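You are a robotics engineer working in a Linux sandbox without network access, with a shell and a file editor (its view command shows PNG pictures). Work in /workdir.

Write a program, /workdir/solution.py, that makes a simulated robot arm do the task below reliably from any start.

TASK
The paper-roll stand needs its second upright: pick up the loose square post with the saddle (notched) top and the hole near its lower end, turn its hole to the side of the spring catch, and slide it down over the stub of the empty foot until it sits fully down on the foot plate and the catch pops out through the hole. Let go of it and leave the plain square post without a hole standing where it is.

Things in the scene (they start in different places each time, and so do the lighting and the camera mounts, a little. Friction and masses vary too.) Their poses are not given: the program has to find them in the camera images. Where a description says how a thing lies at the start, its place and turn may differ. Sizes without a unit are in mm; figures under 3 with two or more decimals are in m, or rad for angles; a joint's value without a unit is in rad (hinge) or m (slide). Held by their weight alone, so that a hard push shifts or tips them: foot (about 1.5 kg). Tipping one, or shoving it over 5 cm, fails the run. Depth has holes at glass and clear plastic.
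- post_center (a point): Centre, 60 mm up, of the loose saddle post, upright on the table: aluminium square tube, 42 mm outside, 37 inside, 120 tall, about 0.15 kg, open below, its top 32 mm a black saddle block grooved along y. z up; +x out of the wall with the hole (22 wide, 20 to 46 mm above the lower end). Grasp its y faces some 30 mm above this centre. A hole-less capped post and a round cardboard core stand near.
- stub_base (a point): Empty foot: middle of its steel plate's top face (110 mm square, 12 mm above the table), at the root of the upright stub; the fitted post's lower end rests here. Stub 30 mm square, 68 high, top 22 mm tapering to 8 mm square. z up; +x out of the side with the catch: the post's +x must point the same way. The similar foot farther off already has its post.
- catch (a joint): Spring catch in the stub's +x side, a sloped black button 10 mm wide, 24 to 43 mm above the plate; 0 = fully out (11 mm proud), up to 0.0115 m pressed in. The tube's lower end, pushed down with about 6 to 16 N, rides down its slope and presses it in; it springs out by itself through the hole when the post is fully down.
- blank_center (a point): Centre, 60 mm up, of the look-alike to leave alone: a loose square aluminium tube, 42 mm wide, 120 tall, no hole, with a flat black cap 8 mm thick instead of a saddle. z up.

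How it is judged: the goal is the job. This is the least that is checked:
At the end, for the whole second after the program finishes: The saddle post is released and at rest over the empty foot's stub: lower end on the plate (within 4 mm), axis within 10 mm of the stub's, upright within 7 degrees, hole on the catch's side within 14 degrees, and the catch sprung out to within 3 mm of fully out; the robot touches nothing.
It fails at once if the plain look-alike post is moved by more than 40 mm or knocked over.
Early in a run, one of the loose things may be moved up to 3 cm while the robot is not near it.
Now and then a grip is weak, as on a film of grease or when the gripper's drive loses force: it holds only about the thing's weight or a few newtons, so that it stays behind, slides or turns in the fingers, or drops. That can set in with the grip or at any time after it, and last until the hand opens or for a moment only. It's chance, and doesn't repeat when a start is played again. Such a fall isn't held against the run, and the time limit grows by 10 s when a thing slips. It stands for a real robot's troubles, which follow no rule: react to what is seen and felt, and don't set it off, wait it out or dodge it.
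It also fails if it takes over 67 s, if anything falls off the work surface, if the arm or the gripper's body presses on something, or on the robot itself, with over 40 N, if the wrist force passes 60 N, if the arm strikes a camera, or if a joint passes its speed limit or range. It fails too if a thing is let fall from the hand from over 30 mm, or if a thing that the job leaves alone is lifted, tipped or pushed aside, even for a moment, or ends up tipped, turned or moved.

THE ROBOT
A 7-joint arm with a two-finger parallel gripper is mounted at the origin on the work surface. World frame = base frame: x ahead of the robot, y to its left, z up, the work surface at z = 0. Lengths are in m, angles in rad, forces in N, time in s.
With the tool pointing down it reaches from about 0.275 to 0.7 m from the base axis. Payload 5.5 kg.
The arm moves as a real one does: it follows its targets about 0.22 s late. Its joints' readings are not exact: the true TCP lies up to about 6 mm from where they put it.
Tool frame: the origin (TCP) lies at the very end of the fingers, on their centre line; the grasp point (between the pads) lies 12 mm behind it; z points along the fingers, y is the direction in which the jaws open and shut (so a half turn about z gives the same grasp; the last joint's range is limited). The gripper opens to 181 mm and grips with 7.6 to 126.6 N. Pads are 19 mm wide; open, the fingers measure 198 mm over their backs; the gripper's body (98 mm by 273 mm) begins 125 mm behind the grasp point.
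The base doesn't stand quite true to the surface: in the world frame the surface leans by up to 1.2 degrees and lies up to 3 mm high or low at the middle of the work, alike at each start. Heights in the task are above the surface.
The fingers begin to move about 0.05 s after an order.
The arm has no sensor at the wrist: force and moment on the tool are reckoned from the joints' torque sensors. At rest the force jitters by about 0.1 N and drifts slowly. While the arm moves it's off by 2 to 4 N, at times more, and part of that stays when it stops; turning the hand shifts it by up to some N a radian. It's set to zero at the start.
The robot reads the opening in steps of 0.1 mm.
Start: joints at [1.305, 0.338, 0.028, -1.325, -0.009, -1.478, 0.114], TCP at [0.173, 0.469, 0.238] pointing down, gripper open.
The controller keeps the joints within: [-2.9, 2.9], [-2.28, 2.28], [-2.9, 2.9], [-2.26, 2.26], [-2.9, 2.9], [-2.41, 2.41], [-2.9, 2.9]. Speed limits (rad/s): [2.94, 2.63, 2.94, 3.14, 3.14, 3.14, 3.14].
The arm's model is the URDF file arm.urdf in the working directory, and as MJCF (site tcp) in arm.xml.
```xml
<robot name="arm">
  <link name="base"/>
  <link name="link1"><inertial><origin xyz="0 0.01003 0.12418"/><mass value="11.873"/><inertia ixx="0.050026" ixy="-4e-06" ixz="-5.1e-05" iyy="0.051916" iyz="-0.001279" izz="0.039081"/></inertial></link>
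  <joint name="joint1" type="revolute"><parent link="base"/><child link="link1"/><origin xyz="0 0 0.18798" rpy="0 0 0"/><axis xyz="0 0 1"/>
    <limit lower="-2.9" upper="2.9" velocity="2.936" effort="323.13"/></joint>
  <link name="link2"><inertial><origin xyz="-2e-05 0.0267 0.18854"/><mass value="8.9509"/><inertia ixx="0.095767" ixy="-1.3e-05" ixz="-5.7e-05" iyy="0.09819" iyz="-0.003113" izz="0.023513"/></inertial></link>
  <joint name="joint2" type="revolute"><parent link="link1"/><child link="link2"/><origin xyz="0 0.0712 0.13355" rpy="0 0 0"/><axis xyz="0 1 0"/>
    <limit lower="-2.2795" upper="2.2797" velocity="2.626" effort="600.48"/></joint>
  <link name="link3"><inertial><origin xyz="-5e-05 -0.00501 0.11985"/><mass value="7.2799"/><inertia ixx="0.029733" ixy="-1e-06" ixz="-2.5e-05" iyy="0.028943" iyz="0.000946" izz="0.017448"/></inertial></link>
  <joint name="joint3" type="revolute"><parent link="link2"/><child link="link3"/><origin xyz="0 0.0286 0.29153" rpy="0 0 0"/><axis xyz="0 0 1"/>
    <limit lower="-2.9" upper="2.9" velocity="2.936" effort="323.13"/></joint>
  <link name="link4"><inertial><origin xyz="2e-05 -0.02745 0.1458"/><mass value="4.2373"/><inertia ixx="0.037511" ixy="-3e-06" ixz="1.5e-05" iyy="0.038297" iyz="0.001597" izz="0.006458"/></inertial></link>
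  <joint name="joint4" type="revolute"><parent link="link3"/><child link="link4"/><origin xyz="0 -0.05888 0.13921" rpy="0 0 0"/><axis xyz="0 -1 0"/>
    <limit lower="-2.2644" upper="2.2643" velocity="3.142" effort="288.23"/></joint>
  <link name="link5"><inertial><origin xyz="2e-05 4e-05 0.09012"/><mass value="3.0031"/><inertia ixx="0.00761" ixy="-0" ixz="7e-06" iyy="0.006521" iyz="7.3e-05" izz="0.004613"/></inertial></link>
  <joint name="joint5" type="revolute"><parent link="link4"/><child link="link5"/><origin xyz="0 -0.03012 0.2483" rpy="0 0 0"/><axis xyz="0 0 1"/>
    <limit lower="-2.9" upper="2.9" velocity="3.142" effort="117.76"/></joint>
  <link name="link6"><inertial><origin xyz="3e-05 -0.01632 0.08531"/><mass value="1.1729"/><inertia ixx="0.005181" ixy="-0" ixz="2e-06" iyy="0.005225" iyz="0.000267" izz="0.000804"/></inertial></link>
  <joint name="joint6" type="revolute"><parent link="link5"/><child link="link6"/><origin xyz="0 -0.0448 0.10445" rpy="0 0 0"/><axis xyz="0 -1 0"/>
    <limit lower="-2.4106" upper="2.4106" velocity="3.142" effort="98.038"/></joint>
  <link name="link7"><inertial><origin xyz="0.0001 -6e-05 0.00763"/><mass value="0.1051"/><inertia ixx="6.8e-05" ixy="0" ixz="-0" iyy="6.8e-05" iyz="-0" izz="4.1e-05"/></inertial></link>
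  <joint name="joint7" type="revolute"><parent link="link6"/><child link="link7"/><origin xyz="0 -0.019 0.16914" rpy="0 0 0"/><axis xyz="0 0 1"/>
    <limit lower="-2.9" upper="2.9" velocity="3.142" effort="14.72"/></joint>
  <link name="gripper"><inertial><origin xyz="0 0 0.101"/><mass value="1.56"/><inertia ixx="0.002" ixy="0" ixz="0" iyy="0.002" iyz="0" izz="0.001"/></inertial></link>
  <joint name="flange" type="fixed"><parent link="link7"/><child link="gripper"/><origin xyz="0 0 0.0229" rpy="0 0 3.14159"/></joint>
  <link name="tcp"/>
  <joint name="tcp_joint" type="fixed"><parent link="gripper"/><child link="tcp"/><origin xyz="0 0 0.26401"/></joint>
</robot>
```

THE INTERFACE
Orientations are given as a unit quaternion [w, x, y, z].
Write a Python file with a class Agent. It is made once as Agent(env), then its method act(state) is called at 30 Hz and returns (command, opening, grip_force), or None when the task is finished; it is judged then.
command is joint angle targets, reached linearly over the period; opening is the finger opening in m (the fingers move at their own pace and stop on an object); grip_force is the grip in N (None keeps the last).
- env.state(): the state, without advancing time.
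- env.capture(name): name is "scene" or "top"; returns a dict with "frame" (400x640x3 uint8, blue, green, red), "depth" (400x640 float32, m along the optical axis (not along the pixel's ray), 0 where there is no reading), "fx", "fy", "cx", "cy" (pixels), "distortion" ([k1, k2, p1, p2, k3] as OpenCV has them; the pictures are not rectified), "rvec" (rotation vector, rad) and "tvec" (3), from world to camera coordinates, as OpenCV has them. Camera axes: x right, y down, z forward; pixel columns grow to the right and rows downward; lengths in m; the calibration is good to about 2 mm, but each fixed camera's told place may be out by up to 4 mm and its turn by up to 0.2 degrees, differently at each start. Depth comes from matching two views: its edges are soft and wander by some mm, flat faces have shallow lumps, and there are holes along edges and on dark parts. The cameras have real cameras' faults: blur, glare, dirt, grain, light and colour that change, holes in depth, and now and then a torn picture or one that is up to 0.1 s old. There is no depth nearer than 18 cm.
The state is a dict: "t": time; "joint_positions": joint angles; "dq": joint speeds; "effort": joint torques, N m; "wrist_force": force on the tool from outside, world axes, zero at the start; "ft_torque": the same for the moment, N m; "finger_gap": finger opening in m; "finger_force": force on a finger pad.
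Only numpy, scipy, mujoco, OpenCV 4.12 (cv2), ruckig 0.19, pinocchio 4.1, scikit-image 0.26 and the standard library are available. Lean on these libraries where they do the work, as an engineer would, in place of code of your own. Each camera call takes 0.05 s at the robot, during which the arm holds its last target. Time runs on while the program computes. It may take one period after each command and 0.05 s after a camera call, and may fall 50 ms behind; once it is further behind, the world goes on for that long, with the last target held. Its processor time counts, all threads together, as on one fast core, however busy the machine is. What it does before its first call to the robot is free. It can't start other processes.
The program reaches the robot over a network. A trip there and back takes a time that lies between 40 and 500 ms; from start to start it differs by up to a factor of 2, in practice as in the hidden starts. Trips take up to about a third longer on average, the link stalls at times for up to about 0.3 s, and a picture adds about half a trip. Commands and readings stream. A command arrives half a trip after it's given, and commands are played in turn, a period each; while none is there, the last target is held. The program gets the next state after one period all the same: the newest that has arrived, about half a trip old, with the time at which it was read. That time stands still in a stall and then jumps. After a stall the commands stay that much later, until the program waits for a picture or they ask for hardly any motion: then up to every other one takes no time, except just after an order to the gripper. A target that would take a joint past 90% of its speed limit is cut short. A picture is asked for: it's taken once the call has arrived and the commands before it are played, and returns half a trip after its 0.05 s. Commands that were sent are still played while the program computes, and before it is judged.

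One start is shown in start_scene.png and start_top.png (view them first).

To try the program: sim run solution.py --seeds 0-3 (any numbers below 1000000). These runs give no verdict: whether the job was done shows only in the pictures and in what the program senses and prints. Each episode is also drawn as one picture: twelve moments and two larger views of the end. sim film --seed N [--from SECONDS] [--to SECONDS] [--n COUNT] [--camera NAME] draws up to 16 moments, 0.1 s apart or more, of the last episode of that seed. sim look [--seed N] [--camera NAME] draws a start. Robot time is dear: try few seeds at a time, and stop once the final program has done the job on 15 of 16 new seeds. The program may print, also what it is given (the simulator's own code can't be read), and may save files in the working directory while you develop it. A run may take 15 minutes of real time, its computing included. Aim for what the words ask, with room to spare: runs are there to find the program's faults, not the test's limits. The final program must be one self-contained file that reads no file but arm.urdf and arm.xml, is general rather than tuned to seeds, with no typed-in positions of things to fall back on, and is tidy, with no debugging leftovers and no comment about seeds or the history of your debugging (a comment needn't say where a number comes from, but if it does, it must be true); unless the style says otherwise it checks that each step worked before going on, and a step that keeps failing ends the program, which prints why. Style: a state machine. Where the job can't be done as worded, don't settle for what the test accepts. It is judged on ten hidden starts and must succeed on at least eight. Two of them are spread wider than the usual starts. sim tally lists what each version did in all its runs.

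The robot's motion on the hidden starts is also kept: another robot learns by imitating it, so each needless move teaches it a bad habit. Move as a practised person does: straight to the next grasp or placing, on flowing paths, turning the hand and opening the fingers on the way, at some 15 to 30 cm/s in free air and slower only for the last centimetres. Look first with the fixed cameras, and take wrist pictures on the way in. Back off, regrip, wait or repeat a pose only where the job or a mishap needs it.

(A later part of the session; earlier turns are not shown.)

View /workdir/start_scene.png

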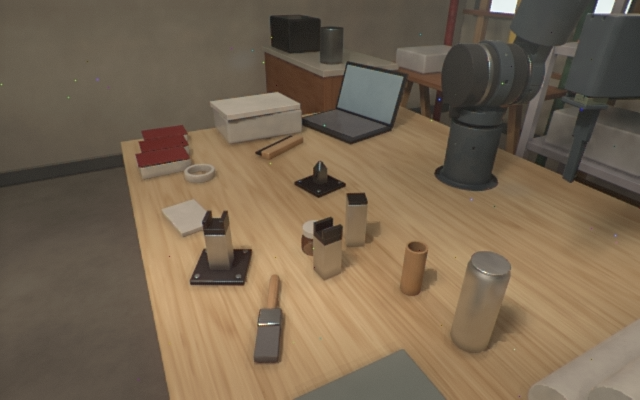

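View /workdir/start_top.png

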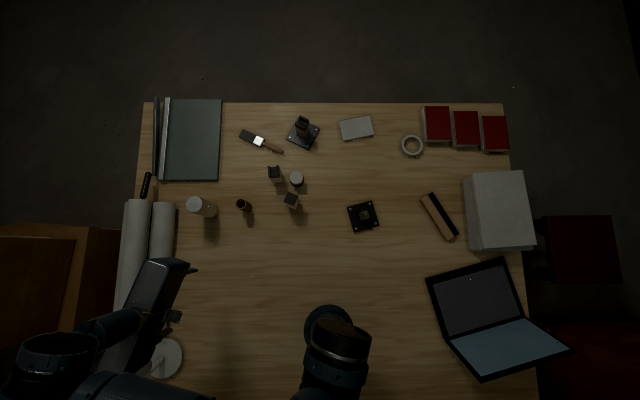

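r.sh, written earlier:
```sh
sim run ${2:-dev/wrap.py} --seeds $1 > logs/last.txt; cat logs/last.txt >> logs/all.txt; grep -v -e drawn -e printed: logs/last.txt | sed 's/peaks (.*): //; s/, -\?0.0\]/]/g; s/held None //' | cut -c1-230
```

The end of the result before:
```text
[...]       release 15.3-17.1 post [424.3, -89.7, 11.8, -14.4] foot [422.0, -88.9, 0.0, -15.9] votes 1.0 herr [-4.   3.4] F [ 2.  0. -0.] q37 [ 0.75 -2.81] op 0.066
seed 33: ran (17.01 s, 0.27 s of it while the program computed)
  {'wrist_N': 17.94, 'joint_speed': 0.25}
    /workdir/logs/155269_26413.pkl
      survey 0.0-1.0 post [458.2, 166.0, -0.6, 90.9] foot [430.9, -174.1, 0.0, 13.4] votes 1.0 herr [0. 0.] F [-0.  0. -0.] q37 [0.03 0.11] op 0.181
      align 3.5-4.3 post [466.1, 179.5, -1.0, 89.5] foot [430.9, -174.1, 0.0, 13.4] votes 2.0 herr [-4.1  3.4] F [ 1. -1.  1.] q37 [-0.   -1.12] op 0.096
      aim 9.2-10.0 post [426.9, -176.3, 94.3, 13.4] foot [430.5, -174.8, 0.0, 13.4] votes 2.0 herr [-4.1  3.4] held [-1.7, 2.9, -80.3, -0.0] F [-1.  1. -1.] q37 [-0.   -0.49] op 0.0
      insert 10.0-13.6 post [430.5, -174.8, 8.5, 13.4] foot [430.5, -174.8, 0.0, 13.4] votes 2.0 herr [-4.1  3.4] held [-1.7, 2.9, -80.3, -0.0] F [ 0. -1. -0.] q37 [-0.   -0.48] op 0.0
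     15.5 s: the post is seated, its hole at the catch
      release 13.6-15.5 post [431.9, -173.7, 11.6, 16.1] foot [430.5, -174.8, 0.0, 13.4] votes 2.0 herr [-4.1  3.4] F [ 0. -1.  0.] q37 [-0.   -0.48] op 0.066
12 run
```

```bash
cd /workdir; python dev/log.py logs/154992_24130.pkl 10.6 12.5 2; python dev/log.py logs/155269_26413.pkl 11.2 14.2 3;  python dev/log.py logs/155108_24977.pkl 3.8 7.5 4
```

View /workdir/pics/g.png

```text
insert 10.61 [ 419.  -190.1  120.5] [ 419.9 -190.5  154.2] [-0.5  0.9 -0.2] 42.4 17.7
insert 10.68 [ 419.  -190.1  115.9] [ 419.9 -190.4  149.6] [-0.5  0.3 -0.8] 42.4 17.7
insert 10.74 [ 419.  -190.1  111.2] [ 419.6 -190.3  144.3] [ 0.3  1.4 -0.6] 42.4 17.7
insert 10.81 [ 419.  -190.1  106.7] [ 419.3 -190.1  138.8] [ 0.   2.  -1.4] 42.4 17.7
insert 10.88 [ 419.  -190.1  102.5] [ 419.1 -190.1  133.6] [ 1.2  2.1 -1.1] 42.4 17.7
insert 10.94 [ 419.  -190.1   98.9] [ 419.  -190.   128.7] [ 2.1  1.4 -1.4] 42.4 17.7
insert 11.01 [ 419.  -190.1   95.8] [ 419.1 -190.   124.1] [ 0.2  3.4 -0.5] 42.4 17.7
insert 11.07 [ 419.  -190.1   93.2] [ 419.1 -190.4  119.7] [-1.1  2.8  7.5] 42.2 17.7
insert 11.14 [ 419.  -190.1   91.1] [ 419.3 -190.4  115.2] [1.  2.3 4. ] 42.2 17.7
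insert 11.21 [ 419.  -190.1   89.6] [ 419.2 -190.4  110.5] [0.6 1.3 1.3] 42.2 17.7
insert 11.28 [ 419.  -190.1   88.6] [ 419.1 -190.3  106.1] [0.7 0.4 3.3] 42.2 17.7
insert 11.34 [ 419.  -190.1   88.1] [ 419.1 -190.2  102.1] [ 1.6 -0.2  1.6] 42.2 17.7
insert 11.41 [ 419.  -190.1   88. ] [ 419.1 -190.2   98.6] [ 1.4 -0.1  2.6] 42.2 17.7
insert 11.47 [ 419.  -190.1   88. ] [ 419.1 -190.2   95.6] [ 1.2 -0.1  2.3] 42.2 17.7
insert 11.54 [ 419.  -190.1   88. ] [ 418.8 -190.    93.2] [ 0.5  0.1 -0.8] 42.4 17.7
insert 11.61 [ 419.  -190.1   88. ] [ 418.4 -189.9   91.1] [-1.1  1.9 -0.7] 42.4 17.7
release 11.68 [ 419.  -190.1   88. ] [ 419.1 -190.1   90. ] [ 2.9  5.  30.6] 42.2 17.8
release 11.74 [ 419.  -190.1   88. ] [ 419.5 -190.2   89.9] [-2.9  6.6 35.7] 42.2 17.8
release 11.81 [ 419.  -190.1   88.2] [ 419.7 -190.3   89.9] [-4.1  5.4 34.5] 42.2 17.8
release 11.88 [ 419.  -190.1   89.7] [ 419.8 -190.5   89.8] [-2.2  6.7 36.6] 42.2 17.8
release 11.94 [ 419.  -190.1   93.7] [ 419.9 -190.5   89.3] [2.  1.3 2.3] 45.8 0.0
release 12.01 [ 419.  -190.1  100.7] [ 419.1 -190.3   88.4] [0.9 2.3 0.4] 57.2 0.0
release 12.07 [ 419.  -190.1  110.7] [ 418.7 -190.2   88. ] [1.3 1.5 0.4] 63.9 0.0
release 12.14 [ 419.  -190.1  123.2] [ 418.6 -190.1   87.8] [1.1 1.5 0.3] 65.5 0.0
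release 12.21 [ 419.  -190.1  137. ] [ 418.6 -190.1   87.8] [1.3 1.4 0.3] 65.9 0.0
release 12.28 [ 419.  -190.1  150.8] [ 418.6 -190.1   87.8] [2.3 0.9 0.3] 66.0 0.0
release 12.34 [ 419.  -190.1  163.3] [ 415.3 -189.2   88.1] [ 0.1  2.  -1.5] 66.0 0.0
release 12.41 [ 419.  -190.1  173.2] [ 412.9 -188.7   92. ] [-1.2  1.8 -3.4] 66.0 0.0
release 12.47 [ 419.  -190.1  180.2] [ 414.1 -189.3  100.6] [ 1.2  1.  -1.9] 66.0 0.0
insert 11.27 [ 432.8 -177.2  112.2] [ 432.9 -177.5  152.8] [ 0.7 -0.8 -0.2] 42.0 17.9
insert 11.38 [ 432.8 -177.2  105.9] [ 432.8 -177.3  145.5] [-1.5 -0.5 -1.6] 42.0 17.9
insert 11.47 [ 432.8 -177.2  100.8] [ 432.8 -177.2  139.2] [ 0.1  0.1 -2.7] 42.0 17.9
insert 11.57 [ 432.8 -177.2   96.8] [ 432.9 -177.   131.7] [-0.5 -1.2 -1.7] 42.0 17.9
insert 11.68 [ 432.8 -177.2   94. ] [ 433.1 -176.9  124.9] [ 1.3 -1.7  1.1] 42.0 18.0
insert 11.78 [ 432.8 -177.2   92.4] [ 433.4 -177.1  118.3] [ 0.6 -0.5  6.9] 41.9 18.0
insert 11.88 [ 432.8 -177.2   91.8] [ 433.3 -177.   111.6] [ 0.8 -0.   0.9] 41.9 18.0
insert 11.97 [ 432.8 -177.2   91.8] [ 433.2 -176.8  105.5] [3.4 1.  0.6] 41.9 18.0
insert 12.07 [ 432.8 -177.2   91.8] [ 433.1 -176.7  100.6] [ 2.8  1.2 -0.4] 41.9 18.0
insert 12.18 [ 432.8 -177.2   91.8] [ 433.1 -176.6   96.9] [ 3.  -0.6  0.1] 41.9 18.0
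insert 12.28 [ 432.8 -177.2   91.8] [ 433.1 -176.5   94.3] [ 2.  -0.1  0.2] 41.9 18.0
insert 12.38 [ 432.8 -177.2   91.8] [ 432.5 -176.3   92.7] [-1.2 -0.7 -1.4] 41.9 18.0
insert 12.47 [ 432.8 -177.2   91.7] [ 432.4 -176.3   92. ] [-0.2 -1.1 -1.8] 41.9 18.0
insert 12.57 [ 432.8 -177.2   91.3] [ 432.8 -176.5   91.9] [-0.  -0.9 -1.8] 41.9 18.0
insert 12.68 [ 432.8 -177.2   90.5] [ 432.8 -176.8   91.9] [-0.3 -0.8 -1.8] 41.9 18.0
insert 12.78 [ 432.8 -177.2   90.3] [ 432.8 -177.1   91.9] [-0.5 -0.9 -1.3] 41.9 18.0
insert 12.87 [ 432.8 -177.2   90.3] [ 432.8 -177.2   91.9] [-0.3 -0.8 -1.1] 41.9 18.0
insert 12.97 [ 432.8 -177.2   90.3] [ 432.9 -177.2   91.9] [-0.3 -0.9 -0.8] 41.9 18.0
insert 13.07 [ 432.8 -177.2   90.3] [ 433.1 -177.3   91.8] [-0.1 -0.8 -1. ] 41.9 18.0
insert 13.18 [ 432.8 -177.2   90.3] [ 432.7 -177.2   91. ] [ 0.3 -0.5 -1.8] 41.9 18.0
insert 13.28 [ 432.8 -177.2   90.2] [ 432.4 -177.1   90.3] [-0.  -1.1 -1.1] 41.9 18.0
insert 13.38 [ 432.8 -177.2   89.8] [ 432.6 -177.1   90.2] [-0.  -0.6  2. ] 41.9 18.0
insert 13.47 [ 432.8 -177.2   89. ] [ 432.6 -177.3   90.3] [ 0.4 -0.9  1.5] 41.9 18.0
insert 13.57 [ 432.8 -177.2   88.8] [ 432.7 -177.5   90.3] [ 0.2 -1.1 -0.1] 41.9 18.0
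release 13.68 [ 432.8 -177.2   88.8] [ 432.7 -177.5   90.3] [ 0.4 -1.   0.2] 41.9 18.0
release 13.78 [ 432.8 -177.2   88.8] [ 432.7 -177.5   90.3] [ 0.5 -1.1  0.2] 41.9 18.0
release 13.88 [ 432.8 -177.2   90.5] [ 433.  -177.6   90.3] [ 0.9 -0.9 -0.1] 41.9 18.0
release 13.97 [ 432.8 -177.2   97.6] [ 433.3 -177.6   90.1] [ 1.9  2.7 14.7] 41.9 18.0
release 14.07 [ 432.8 -177.2  111.3] [ 433.3 -177.6   89.8] [ 0.7 -0.7  0.1] 45.5 0.0
release 14.18 [ 432.8 -177.2  130.5] [ 432.6 -177.4   88.9] [ 0.4 -1.1  0.8] 61.5 0.0
grasp 3.99 [519.9 152.6 130.8] [521.1 153.2 131.1] [-0.3  3.4 -1.4] 54.0 0.0
grasp 4.12 [513.  150.6 130.8] [521.  153.1 130.9] [-0.2  3.5 -1.6] 54.2 0.0
grasp 4.26 [502.  147.5 130.8] [521.  153.  130.8] [ 0.2  3.6 -1.5] 61.4 0.0
grasp 4.39 [493.6 145.  130.8] [518.8 152.1 128.6] [ 0.9  2.5 -1.1] 62.0 0.0
grasp 4.52 [491.4 144.4 129.7] [512.2 149.4 126.4] [ 1.1  1.9 -0.9] 62.0 0.0
grasp 4.66 [491.4 144.4 122.7] [503.1 145.6 129.2] [ 1.1  2.9 -0.6] 62.0 0.0
grasp 4.78 [491.4 144.4 108.9] [496.5 144.1 131.6] [-1.6  1.7 -2.2] 62.0 0.0
grasp 4.92 [491.4 144.4  93.5] [493.4 144.3 130.2] [ 0.4  2.3 -1.9] 62.0 0.0
grasp 5.06 [491.4 144.4  82.8] [493.3 144.9 124.9] [ 1.3  2.2 -0.5] 62.0 0.0
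grasp 5.19 [491.4 144.4  79.3] [492.8 144.9 112.3] [ 0.9  2.  -0.3] 62.0 0.0
grasp 5.33 [491.4 144.4  79.2] [491.3 144.5  96.2] [ 0.4  0.6 -1.9] 62.0 0.0
grasp 5.45 [491.4 144.4  79.2] [490.6 144.3  85.3] [-0.7  1.1 -2.1] 62.0 0.0
grasp 5.59 [491.4 144.4  79.2] [490.9 144.5  80.6] [0.  2.7 0. ] 62.0 0.0
grasp 5.72 [491.4 144.4  79.2] [491.5 144.7  79.9] [-0.3  2.6  0.7] 53.1 0.0
carry 5.86 [491.4 144.4  79.9] [491.7 144.4  79.8] [-0.4  2.4  5.9] 42.1 17.8
carry 5.99 [491.4 144.4  88.5] [491.7 144.4  79.8] [-0.9  2.2  8.2] 42.1 17.8
carry 6.12 [491.4 144.4 109.3] [491.7 144.4  79.8] [-1.2  2.3  8.5] 42.1 17.8
carry 6.26 [491.4 144.4 140.8] [491.7 144.4  79.8] [-0.7  2.6  8.4] 42.1 17.8
carry 6.39 [491.4 144.4 175.2] [485.9 142.   82.6] [-0.5  1.  -5.5] 42.1 17.8
carry 6.53 [491.4 144.4 204.6] [487.2 142.3 102.4] [ 0.   1.8 -3.8] 42.1 17.8
carry 6.66 [491.3 143.6 222.3] [488.6 142.6 132. ] [ 0.5  0.2 -3.1] 42.1 17.8
carry 6.79 [490.2 135.1 228.1] [489.8 142.8 164.9] [ 2.4  1.6 -1.3] 42.1 17.8
carry 6.92 [487.5 114.4 228.3] [490.8 143.3 193.7] [-0.3  0.3 -2.2] 42.1 17.8
carry 7.06 [483.5  83.  228.3] [490.5 143.1 212.4] [ 1.6 -0.  -2.3] 42.1 17.8
carry 7.19 [479.1  48.7 228.3] [489.1 136.2 221.6] [-0.8  3.1 -3.1] 42.1 17.8
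carry 7.33 [474.8  14.3 228.3] [490.7 117.5 228.5] [ 0.7  1.1 -1.7] 42.1 17.8
carry 7.46 [470.4 -20.  228.3] [484.5  87.7 229.5] [-1.2  1.1 -1.9] 42.1 17.8
```

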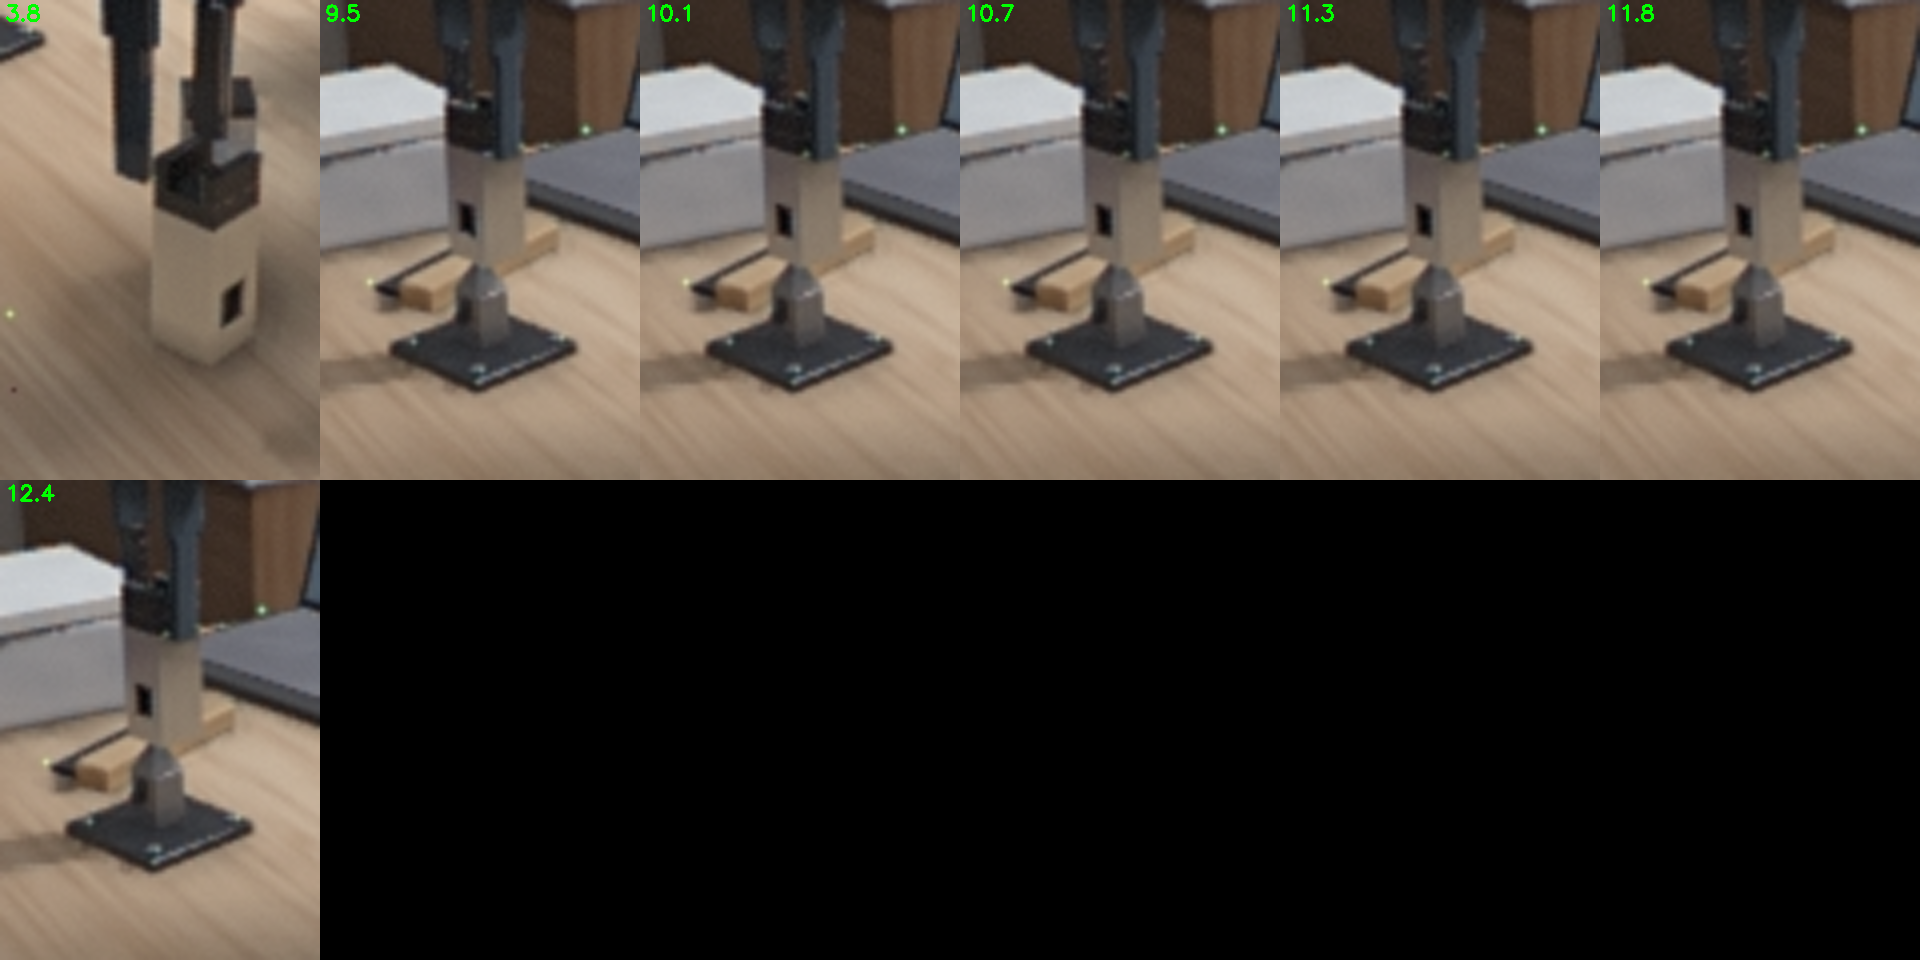

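```bash
cd /workdir; cat > dev/t8.py <<'E'
import glob
from log import *
from scipy.optimize import least_squares
from scipy.signal import lfilter
for f in sorted(glob.glob('logs/155*.pkl'))[:6]:
    L=[e for e in read(f) if e[0]=='st' and e[4] is not None]
    i=[k for k,e in enumerate(L) if e[1]=='grasp'][0]; j=[k for k,e in enumerate(L) if e[1]=='aim'][0]; L=L[i+2:j+7]
    C=np.array([e[4][0] for e in L]); Q=np.array([e[2]['joint_positions'] for e in L]); t=np.array([e[2]['t'] for e in L]); tc=t[0]+np.arange(len(L))/30
    o=[]
    for k in (0,1,3,5,6):
        r=least_squares(lambda d:np.interp(t-d[0],tc,C[:,k])-Q[:,k],[.5]); o.append((round(r.x[0],3),round(np.abs(r.fun).max()*1e3,1)))
    print(str(o).replace('np.float64',''),np.diff(t).max().round(2))
k0=[k for k,e in enumerate(L) if e[1]=='carry'][0]
for k in range(k0,k0+40,2): print(np.round((C[k]-C[k0-1])[[1,3,5]]*1e3),np.round((Q[k]-Q[k0-1])[[1,3,5]]*1e3))
E
python dev/t8.py
```

```text
[((0.424), (5.9)), ((0.448), (5.2)), ((0.435), (16.8)), ((0.425), (15.2)), ((0.422), (8.6))] 0.04
[((0.523), (4.6)), ((0.532), (7.5)), ((0.53), (27.3)), ((0.526), (17.5)), ((0.52), (10.8))] 0.03
[((0.591), (6.1)), ((0.603), (7.0)), ((0.594), (22.8)), ((0.592), (18.0)), ((0.605), (3.1))] 0.04
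[((0.416), (4.4)), ((0.427), (7.2)), ((0.429), (18.5)), ((0.425), (15.3)), ((0.418), (3.2))] 0.04
[((0.539), (4.7)), ((0.552), (7.0)), ((0.559), (15.4)), ((0.545), (14.1)), ((0.541), (21.2))] 0.03
[((0.53), (5.6)), ((0.537), (9.4)), ((0.541), (22.2)), ((0.536), (14.2)), ((0.531), (21.8))] 0.04
[0. 0. 0.] [ 0. -0.  0.]
[-1.  1. -2.] [-0. -0.  0.]
[ -4.   5. -10.] [-0. -0.  0.]
[-11.  14. -26.] [-0. -0.  0.]
[-21.  29. -51.] [ 0. -0.  0.]
[-32.  53. -85.] [0. 0. 0.]
[ -41.   85. -126.] [0. 0. 0.]
[ -46.  126. -171.] [0. 0. 0.]
[ -46.  172. -217.] [0. 0. 0.]
[ -39.  221. -259.] [ 0.  0. -2.]
[ -25.  270. -294.] [ -1.   1. -13.]
[  -8.  316. -322.] [ -5.  11. -34.]
[  13.  357. -342.] [-14.  30. -60.]
[  36.  395. -357.] [-25.  59. -98.]
[  61.  432. -369.] [ -32.   88. -132.]
[  87.  471. -381.] [ -37.  133. -178.]
[ 114.  512. -395.] [ -36.  171. -213.]
[ 143.  556. -410.] [ -32.  223. -255.]
[ 172.  603. -427.] [ -23.  263. -283.]
[ 203.  652. -445.] [  -7.  307. -309.]
```

```bash
cd /workdir; PYTHONPATH=dev python - <<'E'
from ed import Ed
with Ed() as e:
    e.rep("acceleration / 0.15]","acceleration / 0.22]")
    e.rep("TRAVEL = (0.26, 0.7) ","TRAVEL = (0.27, 0.65)")
    e.rep("PRESS = (0.07, 0.12)\n","CORRECT = (0.10, 0.25)\nPRESS = (0.08, 0.14)\n")
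    e.rep("across = ramp(goal - start - down[-1], DESCEND)","across = ramp(goal - start - down[-1], CORRECT)")
    e.rep("GRASP_HEIGHT = 0.078 ","SEATING_GRIP = 11.0     # for the last centimetre: the pads slide at about twice this force\nGRASP_HEIGHT = 0.078 ")
    e.rep("PRESS_DEPTH = 0.0005 ","PRESS_DEPTH = 0.0025 ")
    e.rep("TOUCH_FORCE, BLOCKED_FORCE = 5.0, 27.0","BLOCKED_FORCE = 27.0")
    e.rep("self.opening, GRIP_FORCE\n","self.opening, self.grip\n")
    e.rep("        self.hand_error = np.zeros(3) ","        self.grip = GRIP_FORCE\n        self.hand_error = np.zeros(3) ")
    e.rep("        self.opening = 0.0\n","        self.opening, self.grip = 0.0, GRIP_FORCE\n")
    e.cut("    def set_down(","    def rise_to",'''    def set_down(self, goal, free_height):
        """Lower the held post on to its rest; False if it is stopped well short of it."""
        rest = np.array(self.state["wrist_force"])

        def short():
            return self.arm.hand(self.state["joint_positions"]).p[Z] - goal[Z]

        def blocked():
            if self.pose[Z] < goal[Z] + 0.008:
                self.grip = SEATING_GRIP
            return np.linalg.norm(self.state["wrist_force"] - rest) > BLOCKED_FORCE

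        yield from self.follow(drop_in(self.pose, goal, PRESS, free_height), blocked, 0)
        for _ in range(round(1.2 / DT)):
            if blocked() or short() < PRESS_DEPTH + 0.003:
                break
            yield self.command()
        if short() < 0.012:
            return True
        self.grip = GRIP_FORCE
        return False

''')
    e.cut("    def follow_guarded","    def sweep(",'''    def reach_down(self, path):
        """Follow a path down with open fingers; False if they meet something."""
        rest = np.array(self.state["wrist_force"])
        return (yield from self.follow(
            path, lambda: np.linalg.norm(self.state["wrist_force"] - rest) > 15, 0))

''')
    e.rep("self.follow_guarded(path, 15)","self.reach_down(path)")
    e.rep("self.follow_guarded(line(above, pick, PRESS), 15)","self.reach_down(line(above, pick, PRESS))")
    e.rep('''        """A scene picture once the arm is at rest, and the hand's frame by the joint readings."""''','''        """A scene picture once the arm is at rest, and where the hand should be in it."""''')
    e.rep('''        return view, self.arm.hand(self.state["joint_positions"])
''','''        hand = self.arm.hand(self.state["joint_positions"])
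        return view, Frame(hand.p + self.hand_error, hand.R)

    def hand_at(self, pose):
        """The hand's frame at a pose, as the scene camera would see it."""
        return Frame(pose[:3] + self.hand_error, hand_frame(pose).R)
''')
    e.cut("    def sight_held_post","    def note_grip",'''    def sight_held_post(self, view, hand):
        """Measure the raised post, and with it the hand; False if it isn't found in the fingers."""
        expected = hand @ self.held
        if abs(self.held.R[Z, Z]) > 0.99:
            start = search_nearby(view, expected, 0.03, 0.07, 0.02, (0,))
            hand = Frame(hand.p + start.p - expected.p, hand.R)

        def refit(guess):
            in_hand = hand.inverse() @ guess
            return self.refit_post(view, guess, lambda points: np.minimum(
                saddle_distance(points), finger_distance(in_hand.outer(points), 2 * POST_HALF)), ())

        post = refit(hand @ self.held)
        if post is None:
            return False
        # The fingers hide the post's top, so a slide through them shows best at its lower end.
        points = view.around(post.p, 0.1, max(post.p[Z] - 0.03, 2 * PLATE_TOP), 1)
        points = post.inner(points[foot_distance(self.foot.inner(points)) > 0.005])
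        on_wall = np.abs(np.abs(points[:, :2]).max(axis=1) - POST_HALF) < 0.003
        lower_end = post.outer((0, 0, np.percentile(points[on_wall, Z], 2) - RIM_EROSION))
        if abs(lower_end[Z] - expected.p[Z]) > 0.008:
            post = Frame(lower_end, post.R)
        else:
            post.p[Z] = (post.p[Z] + expected.p[Z]) / 2

        gripped = self.held.inner(np.zeros(3))
        error = (post.outer(gripped) - expected.outer(gripped)) * (1, 1, 0)
        self.hand_error = self.hand_error + error
        self.post = expected
        self.track_post(post, view)
        hand = expected @ self.held.inverse()
        self.held = Frame(hand.p + error, hand.R).inverse() @ self.post
        return True

''')
    e.rep('''        if abs(self.held.R[Z, Z]) > 0.99:
            start = search_nearby(view, expected, 0.03, 0.07, 0.02, (0,))
            hand = Frame(hand.p + start.p - expected.p, hand.R)
''','''        start = search_nearby(view, expected, (0.03, 0.07), 0.018, (0,))
        nearer = Frame(hand.p + start.p - expected.p, hand.R)
''')
    e.rep('''
        def refit(guess):
            in_hand = hand.inverse() @ guess
            return self.refit_post(view, guess, lambda points: np.minimum(
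                saddle_distance(points), finger_distance(in_hand.outer(points), 2 * POST_HALF)), ())

        post = refit(hand @ self.held)
''','''
        def post_and_fingers(points):
            fingers = finger_distance(self.held.outer(points), 2 * POST_HALF)
            return np.minimum(saddle_distance(points), fingers)

        post = self.refit_post(view, start, post_and_fingers, spin=())
''')
    e.rep("        nearer = Frame(hand.p + start.p - expected.p, hand.R)\n","")
    e.rep("        hand = expected @ self.held.inverse()\n","")
    e.cut("def search_nearby","    candidates = []",'''def search_nearby(view, post, band, reach, turns):
    """The frame near a post's at which its shape explains the most points of a band of it."""
    points = view.around(post.p, reach + 0.033, *(post.p[Z] + band))
    points = points[::len(points) // 200 + 1]
    steps = np.arange(-9, 10) * 0.004
    shifts = np.array(sorted(((x, y, 0) for x, y in product(steps, steps)
                              if np.hypot(x, y) < reach), key=np.linalg.norm))
''')
    e.rep("for turn in (0, -0.25, 0.25):","for turn in turns:")
    e.rep("*(post.p[Z] + band)","post.p[Z] + band[0], post.p[Z] + band[1]")
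    e.rep("            post = self.refit_post(view, search_nearby(view, self.post))\n","""            post = self.refit_post(view, search_nearby(
                view, self.post, (0.07, POST_HEIGHT + 0.003), 0.037, (0, -0.25, 0.25)))
""")
    e.rep("held = hand_frame(self.pose).inverse() @ self.post\n        across","held = self.hand_at(self.pose).inverse() @ self.post\n        across")
    e.rep("position = post.p - rotation(yaw, hand.pitch) @ self.held.p","position = post.p - rotation(yaw, hand.pitch) @ self.held.p - self.hand_error")
    e.rep("held = hand_frame(pick).inverse()","held = self.hand_at(pick).inverse()")
    e.rep("""[points],
                               Frame(hand.p + self.hand_error, hand.R), (), (X, Y))""","[points], hand, (), (X, Y))")
    e.rep("self.hand_error = (fingers.p - hand.p) * (1, 1, 0)","self.hand_error = self.hand_error + fingers.p - hand.p")
    e.rep("        self.post = hand_frame(self.pose) @ self.held\n        return self.release","        return self.release")
    e.rep("self.post = hand_frame(self.pose) @ self.held","self.post = self.hand_at(self.pose) @ self.held")
    e.rep("""            self.sight_held_post(view, hand)
            post = hand @ self.held
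""","""            self.sight_held_post(view, hand)
            post = self.hand_at(self.pose) @ self.held
""")
    e.rep("guess = self.over_stub(height, self.post.yaw)","guess = self.over_stub(height, self.foot.yaw + wrap(self.post.yaw - self.foot.yaw) // 1 * 0)" if False else "guess = self.over_stub(height, self.post.yaw)")
    e.rep("""            return self.carry
        return self.release""","""            return self.carry
        self.post = seat
        return self.release""")
E
cat > dev/mis.py <<'E'
import sys; sys.path.insert(0,'/workdir/dev')
import wrap, numpy as np, solution as S
class Agent(wrap.Agent):
    """Leaves the post hanging on the catch the first time, as a weak grip would."""
    n=0
    def set_down(s,goal,fh):
        s.n+=1
        if s.n==1: goal=goal+S.vertical(.043)
        return (yield from super().set_down(goal,fh))
E
bash dev/r.sh 26,34-36; bash dev/r.sh 37-40 dev/mis.py
```

```text
seed 26: ran (15.24 s, 0.23 s of it while the program computed)
  {'wrist_N': 22.63, 'joint_speed': 0.3}
    /workdir/logs/156534_3211.pkl
      survey 0.0-0.6 post [521.0, 152.9, -0.2, 108.5] foot [446.5, -290.1, 0.0, 15.9] votes 1.0 herr [0. 0.] F [-0. -0.  0.] q37 [0.03 0.11] op 0.181
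      align 3.3-3.9 post [493.2, 154.7, -0.2, 109.4] foot [446.5, -290.1, 0.0, 15.9] votes 2.0 herr [ 2.3 10.6] F [-0.  3. -1.] q37 [ 0.  -1.5] op 0.054
      aim 9.6-10.2 post [450.8, -288.9, 96.5, 15.9] foot [446.4, -290.1, 0.0, 15.9] votes 3.0 herr [ 6.  11.5] held [-0.1, 0.1, -78.4, -0.0, 0.1] F [-1.  0. -3.] q37 [ 0.   -0.75] op 0.0
      insert 10.2-12.1 post [446.4, -290.1, 9.5, 15.9] foot [446.4, -290.1, 0.0, 15.9] votes 3.0 herr [ 6.  11.5] held [-0.1, 0.1, -78.4, -0.0, 0.1] F [ 0.  1. -3.] q37 [ 0.   -0.75] op 0.0
     13.9 s: the post is seated, its hole at the catch
      release 12.1-13.9 post [447.9, -290.1, 13.0, 15.6] foot [446.4, -290.1, 0.0, 15.9] votes 3.0 herr [ 6.  11.5] F [ 1.  2. -4.] q37 [ 0.   -0.75] op 0.066
seed 34: ran (15.07 s, 0.26 s of it while the program computed)
  {'wrist_N': 16.45, 'joint_speed': 0.19}
    /workdir/logs/156536_3213.pkl
      survey 0.0-0.7 post [549.6, 201.2, -0.8, 26.1] foot [596.9, -156.1, 0.0, 18.9] votes 0 herr [0. 0.] F [ 0. -0. -0.] q37 [0.03 0.11] op 0.181
      align 3.4-4.0 post [537.7, 214.0, -0.9, 28.7] foot [596.9, -156.1, 0.0, 18.9] votes 0 herr [1.8 6.1] F [ 1.  2. -3.] q37 [ 0.   -0.01] op 0.08
      aim 9.3-9.9 post [600.4, -154.2, 96.8, 19.0] foot [596.5, -156.2, 0.0, 18.9] votes 1.0 herr [4.8 7.6] held [-0.1, 0.0, -78.0, -0.0, 0.1] F [ 1.  1. -1.] q37 [-0.   -0.49] op 0.0
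      insert 9.9-11.9 post [596.5, -156.2, 9.5, 18.9] foot [596.5, -156.2, 0.0, 18.9] votes 1.0 herr [4.8 7.6] held [-0.1, 0.0, -78.0, -0.0, 0.1] F [ 2.  1. -3.] q37 [-0.  -0.5] op 0.0
     13.7 s: the post is seated, its hole at the catch
      release 11.9-13.7 post [598.1, -157.4, 11.8, 18.9] foot [596.5, -156.2, 0.0, 18.9] votes 1.0 herr [4.8 7.6] F [ 2.  0. -1.] q37 [-0.  -0.5] op 0.066
seed 35: ran (14.67 s, 0.25 s of it while the program computed)
  {'wrist_N': 18.5, 'joint_speed': 0.31}
    /workdir/logs/156535_3214.pkl
      survey 0.0-0.8 post [414.1, 157.8, -1.9, 46.2] foot [419.6, -260.0, 0.0, -19.9] votes 0 herr [0. 0.] F [-0. -0. -0.] q37 [0.03 0.11] op 0.181
      align 3.2-3.9 post [414.0, 156.9, -2.0, 46.5] foot [419.6, -260.0, 0.0, -19.9] votes 0 herr [2.1 0.5] F [-0.  0. -1.] q37 [ 0.   -0.31] op 0.096
      aim 8.3-8.9 post [422.1, -258.2, 97.4, 10.0] foot [403.1, -239.6, 0.0, -21.5] votes 1.0 herr [4.2 2.3] held [-0.1, 0.0, -77.0, -0.0] F [-0.  1. -1.] q37 [ 0.  -0.6] op 0.0
      insert 8.9-11.4 post [403.1, -239.6, 9.5, -21.5] foot [403.1, -239.6, 0.0, -21.5] votes 1.0 herr [4.2 2.3] held [-0.1, 0.0, -77.0, -0.0] F [-2.  1. -1.] q37 [ 0.   -0.02] op 0.0
     13.3 s: the post is seated, its hole at the catch
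      release 11.4-13.3 post [403.1, -241.1, 10.9, -18.8] foot [403.1, -239.6, 0.0, -21.5] votes 1.0 herr [4.2 2.3] F [-2.  1. -0.] q37 [ 0.   -0.03] op 0.066
seed 36: ran (15.3 s, 0.15 s of it while the program computed)
  {'wrist_N': 16.58, 'joint_speed': 0.19}
    /workdir/logs/156534_3212.pkl
      survey 0.0-0.7 post [524.2, 191.3, 0.0, 17.9] foot [573.9, -192.2, 0.0, -13.3] votes 1.0 herr [0. 0.] F [-0. -0. -0.] q37 [0.03 0.11] op 0.181
      align 3.4-4.0 post [524.2, 190.9, -0.9, 17.2] foot [573.9, -192.2, 0.0, -13.3] votes 2.0 herr [-3.2  8.5] F [-2.  1. -1.] q37 [0.   0.14] op 0.096
      aim 9.0-9.7 post [577.5, -191.3, 97.3, -13.3] foot [557.2, -174.1, 0.0, -13.4] votes 2.0 herr [-0.2  8.9] held [-0.1, -0.0, -77.5, 0.0, 0.1] F [-2.  2. -2.] q37 [0. 0.] op 0.0
      insert 9.7-12.0 post [557.2, -174.1, 9.5, -13.4] foot [557.2, -174.1, 0.0, -13.4] votes 2.0 herr [-0.2  8.9] held [-0.1, -0.0, -77.5, 0.0, 0.1] F [0. 2. 0.] q37 [0.   0.03] op 0.0
     13.9 s: the post is seated, its hole at the catch
      release 12.0-13.9 post [561.3, -173.5, 10.8, -11.5] foot [557.2, -174.1, 0.0, -13.4] votes 2.0 herr [-0.2  8.9] F [-5.  0. -1.] q37 [0.   0.03] op 0.066
4 run
seed 37: ran (20.07 s, 0.25 s of it while the program computed)
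  {'wrist_N': 20.48, 'joint_speed': 0.52}
    /workdir/logs/156696_6857.pkl
      survey 0.0-0.9 post [354.3, 392.8, -0.3, -10.0] foot [540.0, -223.5, 0.0, -10.7] votes 1.0 herr [0. 0.] F [-0.  0. -0.] q37 [0.03 0.11] op 0.181
      align 3.1-3.9 post [354.0, 393.0, -0.3, -8.6] foot [540.0, -223.5, 0.0, -10.7] votes 2.0 herr [-0.6  7.1] F [ 4.  2. -1.] q37 [-0.    1.11] op 0.096
      aim 9.3-10.1 post [546.2, -223.7, 98.3, -10.7] foot [527.2, -233.4, 0.0, -11.3] votes 2.0 herr [3.7 7.1] held [-0.3, 0.0, -77.4, -0.0, 0.2] F [ 3.  2. -1.] q37 [-0.  -0.1] op 0.0
      insert 10.1-11.9 post [527.2, -233.4, 9.5, -11.3] foot [527.2, -233.4, 0.0, -11.3] votes 2.0 herr [3.7 7.1] held [-0.3, 0.0, -77.4, -0.0, 0.2] F [ 4.  2. -3.] q37 [-0.   -0.12] op 0.0
     13.7 s: the post is 26 mm above the plate
      release 11.9-13.7 post [529.5, -231.7, 37.7, -8.7, -24.1] foot [527.2, -233.4, 0.0, -11.3] votes 2.0 herr [3.7 7.1] F [4. 2. 0.] q37 [-0.   -0.12] op 0.066
      align 14.7-15.5 post [529.7, -232.6, 38.1, -10.6, -25.1] foot [527.2, -233.4, 0.0, -11.3] votes 2.0 herr [2.9 7.8] F [ 4.  2. -1.] q37 [ 0.   -0.17] op 0.096
    Stopped: the hand's path leaves the arm's reach.
seed 38: ran (19.07 s, 0.28 s of it while the program computed)
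  {'wrist_N': 15.22, 'joint_speed': 0.28}
    /workdir/logs/156697_6859.pkl
      survey 0.0-0.9 post [466.3, 251.3, -0.2, 5.1] foot [643.7, -288.9, 0.0, -3.4] votes 1.0 herr [0. 0.] F [-0. -0.  0.] q37 [0.03 0.11] op 0.181
      align 3.2-4.0 post [466.0, 251.2, 0.4, 4.9] foot [643.7, -288.9, 0.0, -3.4] votes 2.0 herr [-5.   0.9] F [-0.  1.  0.] q37 [0.   0.51] op 0.096
      aim 9.2-9.9 post [646.7, -288.1, 86.5, -3.4] foot [643.8, -289.2, 0.0, -3.4] votes 2.0 herr [-2.   0.9] held [-0.1, 0.0, -78.0, -0.0] F [-2.  1. -1.] q37 [ 0.   -0.27] op 0.0
      insert 9.9-11.3 post [643.8, -289.2, 9.5, -3.4] foot [643.8, -289.2, 0.0, -3.4] votes 2.0 herr [-2.   0.9] held [-0.1, 0.0, -78.0, -0.0] F [ 1. -0. -0.] q37 [ 0.   -0.27] op 0.0
     12.9 s: the post is 27 mm above the plate
      release 11.3-12.9 post [646.2, -288.7, 38.8, -1.4, -25.1] foot [643.8, -289.2, 0.0, -3.4] votes 2.0 herr [-2.   0.9] F [ 0. -0. -1.] q37 [ 0.   -0.28] op 0.066
     15.0 s: the fingers weren't made out; looking again
      align 14.2-15.0 post [646.2, -289.4, 40.1, -1.8, -25.0] foot [643.8, -289.2, 0.0, -3.4] votes 2.0 herr [-2.   0.9] F [0. 0. 2.] q37 [ 0.   -0.32] op 0.096
      align 15.0-15.7 post [645.5, -288.7, 39.6, -2.1, -24.1] foot [643.8, -289.2, 0.0, -3.4] votes 2.0 herr [-1.   0.4] F [1. 1. 1.] q37 [ 0.   -0.32] op 0.096
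      insert 17.5-17.5 post [645.5, -288.7, 39.6, -2.1, -24.1] foot [643.8, -289.2, 0.0, -3.4] votes 2.0 herr [-1.   0.4] held [31.9, 0.6, -71.3, 0.0, -24.1] F [-0.  4.  4.] q37 [ 0.   -0.31] op 0.0
    Stopped: the foot is out of reach.
seed 39: ran (28.42 s, 0.62 s of it while the program computed)
  {'wrist_N': 9.35, 'joint_speed': 0.54}
    /workdir/logs/156696_6861.pkl
      survey 0.0-0.8 post [505.4, 320.5, 0.2, 152.2] foot [396.0, -288.3, 0.0, 20.4] votes 0 herr [0. 0.] F [ 0. -0. -0.] q37 [0.03 0.11] op 0.181
      align 3.1-3.8 post [505.4, 320.4, 0.4, 152.2] foot [396.0, -288.3, 0.0, 20.4] votes 0 herr [0.2 7.6] F [-1. -0. -0.] q37 [0.   1.14] op 0.05
     10.3 s: turning the hole to the catch
      aim 9.6-10.3 post [399.8, -290.7, 96.6, -159.5] foot [396.2, -289.1, 0.0, 20.4] votes 1.0 herr [3.6 5. ] held [-0.0, 0.1, -78.0, 180.0] F [ 2.  1. -1.] q37 [-0.   -0.86] op 0.0
      aim 13.1-13.8 post [396.2, -290.3, 95.7, 20.4] foot [396.1, -289.3, 0.0, 20.4] votes 2.0 herr [3.8 4.1] held [-0.1, -0.0, -78.4, -180.0, -0.1] F [-1.  0. -3.] q37 [0.   2.28] op 0.0
      insert 13.8-15.2 post [396.1, -289.3, 9.5, 20.4] foot [396.1, -289.3, 0.0, 20.4] votes 2.0 herr [3.8 4.1] held [-0.1, -0.0, -78.4, -180.0, -0.1] F [-1.  0. -3.] q37 [0.   2.28] op 0.0
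     16.9 s: the post isn't seen on the stub
      release 15.2-16.9 post [396.1, -289.3, 9.5, 20.4] foot [396.1, -289.3, 0.0, 20.4] votes 2.0 herr [3.8 4.1] F [-0.  1. -2.] q37 [0.   2.28] op 0.066
      recover 16.9-18.4 post [396.1, -289.3, 9.5, 20.4] foot [396.1, -289.3, 0.0, 20.4] votes 0 herr [3.8 4.1] F [-1.  1. -2.] q37 [0.   2.28] op 0.066
     23.1 s: the saddle post wasn't made out; looking again
      survey 22.2-23.1 post None foot [396.1, -289.3, 0.0, 20.4] votes 0 herr [3.8 4.1] F [ 1.  1. -1.] q37 [0.03 0.11] op 0.066
     24.1 s: the saddle post wasn't made out; looking again
      survey 23.1-24.1 post None foot [396.1, -289.3, 0.0, 20.4] votes 0 herr [3.8 4.1] F [ 1.  1. -1.] q37 [0.03 0.11] op 0.066
     25.0 s: the saddle post wasn't made out; looking again
      survey 24.1-25.0 post None foot [396.1, -289.3, 0.0, 20.4] votes 0 herr [3.8 4.1] F [ 1.  1. -1.] q37 [0.03 0.11] op 0.066
     25.9 s: the saddle post wasn't made out; looking again
      survey 25.0-25.9 post None foot [396.1, -289.3, 0.0, 20.4] votes 0 herr [3.8 4.1] F [ 1.  1. -1.] q37 [0.03 0.11] op 0.066
     26.9 s: the saddle post wasn't made out; looking again
      survey 25.9-26.9 post None foot [396.1, -289.3, 0.0, 20.4] votes 0 herr [3.8 4.1] F [ 1.  1. -1.] q37 [0.03 0.11] op 0.066
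    Stopped: 'survey' was tried 6 times without success.
seed 40: stopped at 30.86 s: the force at the wrist passed 60 N (30.86 s, 0.64 s of it while the program computed)
  {'wrist_N': 67.58, 'joint_speed': 0.43}
    /workdir/logs/156697_6863.pkl
      survey 0.0-1.0 post [637.7, 269.9, -0.8, -132.5] foot [426.3, -269.7, 0.0, 11.9] votes 1.0 herr [0. 0.] F [-0.  0. -0.] q37 [0.03 0.11] op 0.181
      align 3.9-4.7 post [637.4, 270.4, -0.3, -133.9] foot [426.3, -269.7, 0.0, 11.9] votes 2.0 herr [1.1 8.3] F [ 2. -2.  0.] q37 [ 0.   -0.35] op 0.096
      aim 10.6-11.5 post [429.3, -270.8, 95.1, 11.9] foot [403.3, -259.8, 0.0, 12.8] votes 3.0 herr [3.8 7. ] held [0.0, -0.0, -79.3, 180.0] F [-1. -1. -2.] q37 [0.   2.49] op 0.0
      insert 11.5-13.4 post [403.3, -259.8, 9.5, 12.8] foot [403.3, -259.8, 0.0, 12.8] votes 3.0 herr [3.8 7. ] held [0.0, -0.0, -79.3, 180.0] F [ 0. -1. -1.] q37 [0.   2.47] op 0.0
     15.2 s: the post isn't seen on the stub
      release 13.4-15.2 post [403.3, -259.8, 9.5, 12.8] foot [403.3, -259.8, 0.0, 12.8] votes 3.0 herr [3.8 7. ] F [ 0. -2. -1.] q37 [0.   2.47] op 0.066
      recover 15.2-16.8 post [403.3, -259.8, 9.5, 12.8] foot [403.3, -259.8, 0.0, 12.8] votes 0 herr [3.8 7. ] F [ 1. -1.  0.] q37 [0.   2.47] op 0.066
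     21.8 s: the saddle post wasn't made out; looking again
      survey 20.6-21.8 post None foot [403.3, -259.8, 0.0, 12.8] votes 0 herr [3.8 7. ] F [ 1. -1. -1.] q37 [0.03 0.1 ] op 0.066
     23.0 s: the saddle post wasn't made out; looking again
      survey 21.8-23.0 post None foot [403.3, -259.8, 0.0, 12.8] votes 0 herr [3.8 7. ] F [ 1. -1. -1.] q37 [0.03 0.1 ] op 0.066
      survey 23.0-24.3 post [370.6, -269.2, 34.8, 108.7] foot [403.3, -259.8, 0.0, 12.8] votes 0 herr [3.8 7. ] F [ 1. -1. -1.] q37 [0.03 0.1 ] op 0.066
      align 28.1-28.9 post [404.8, -260.7, 35.2, 103.4, 1.1] foot [403.3, -259.8, 0.0, 12.8] votes 0 herr [5.7 6.9] F [-1.  0. -0.] q37 [-0.    0.75] op 0.096
4 run
```

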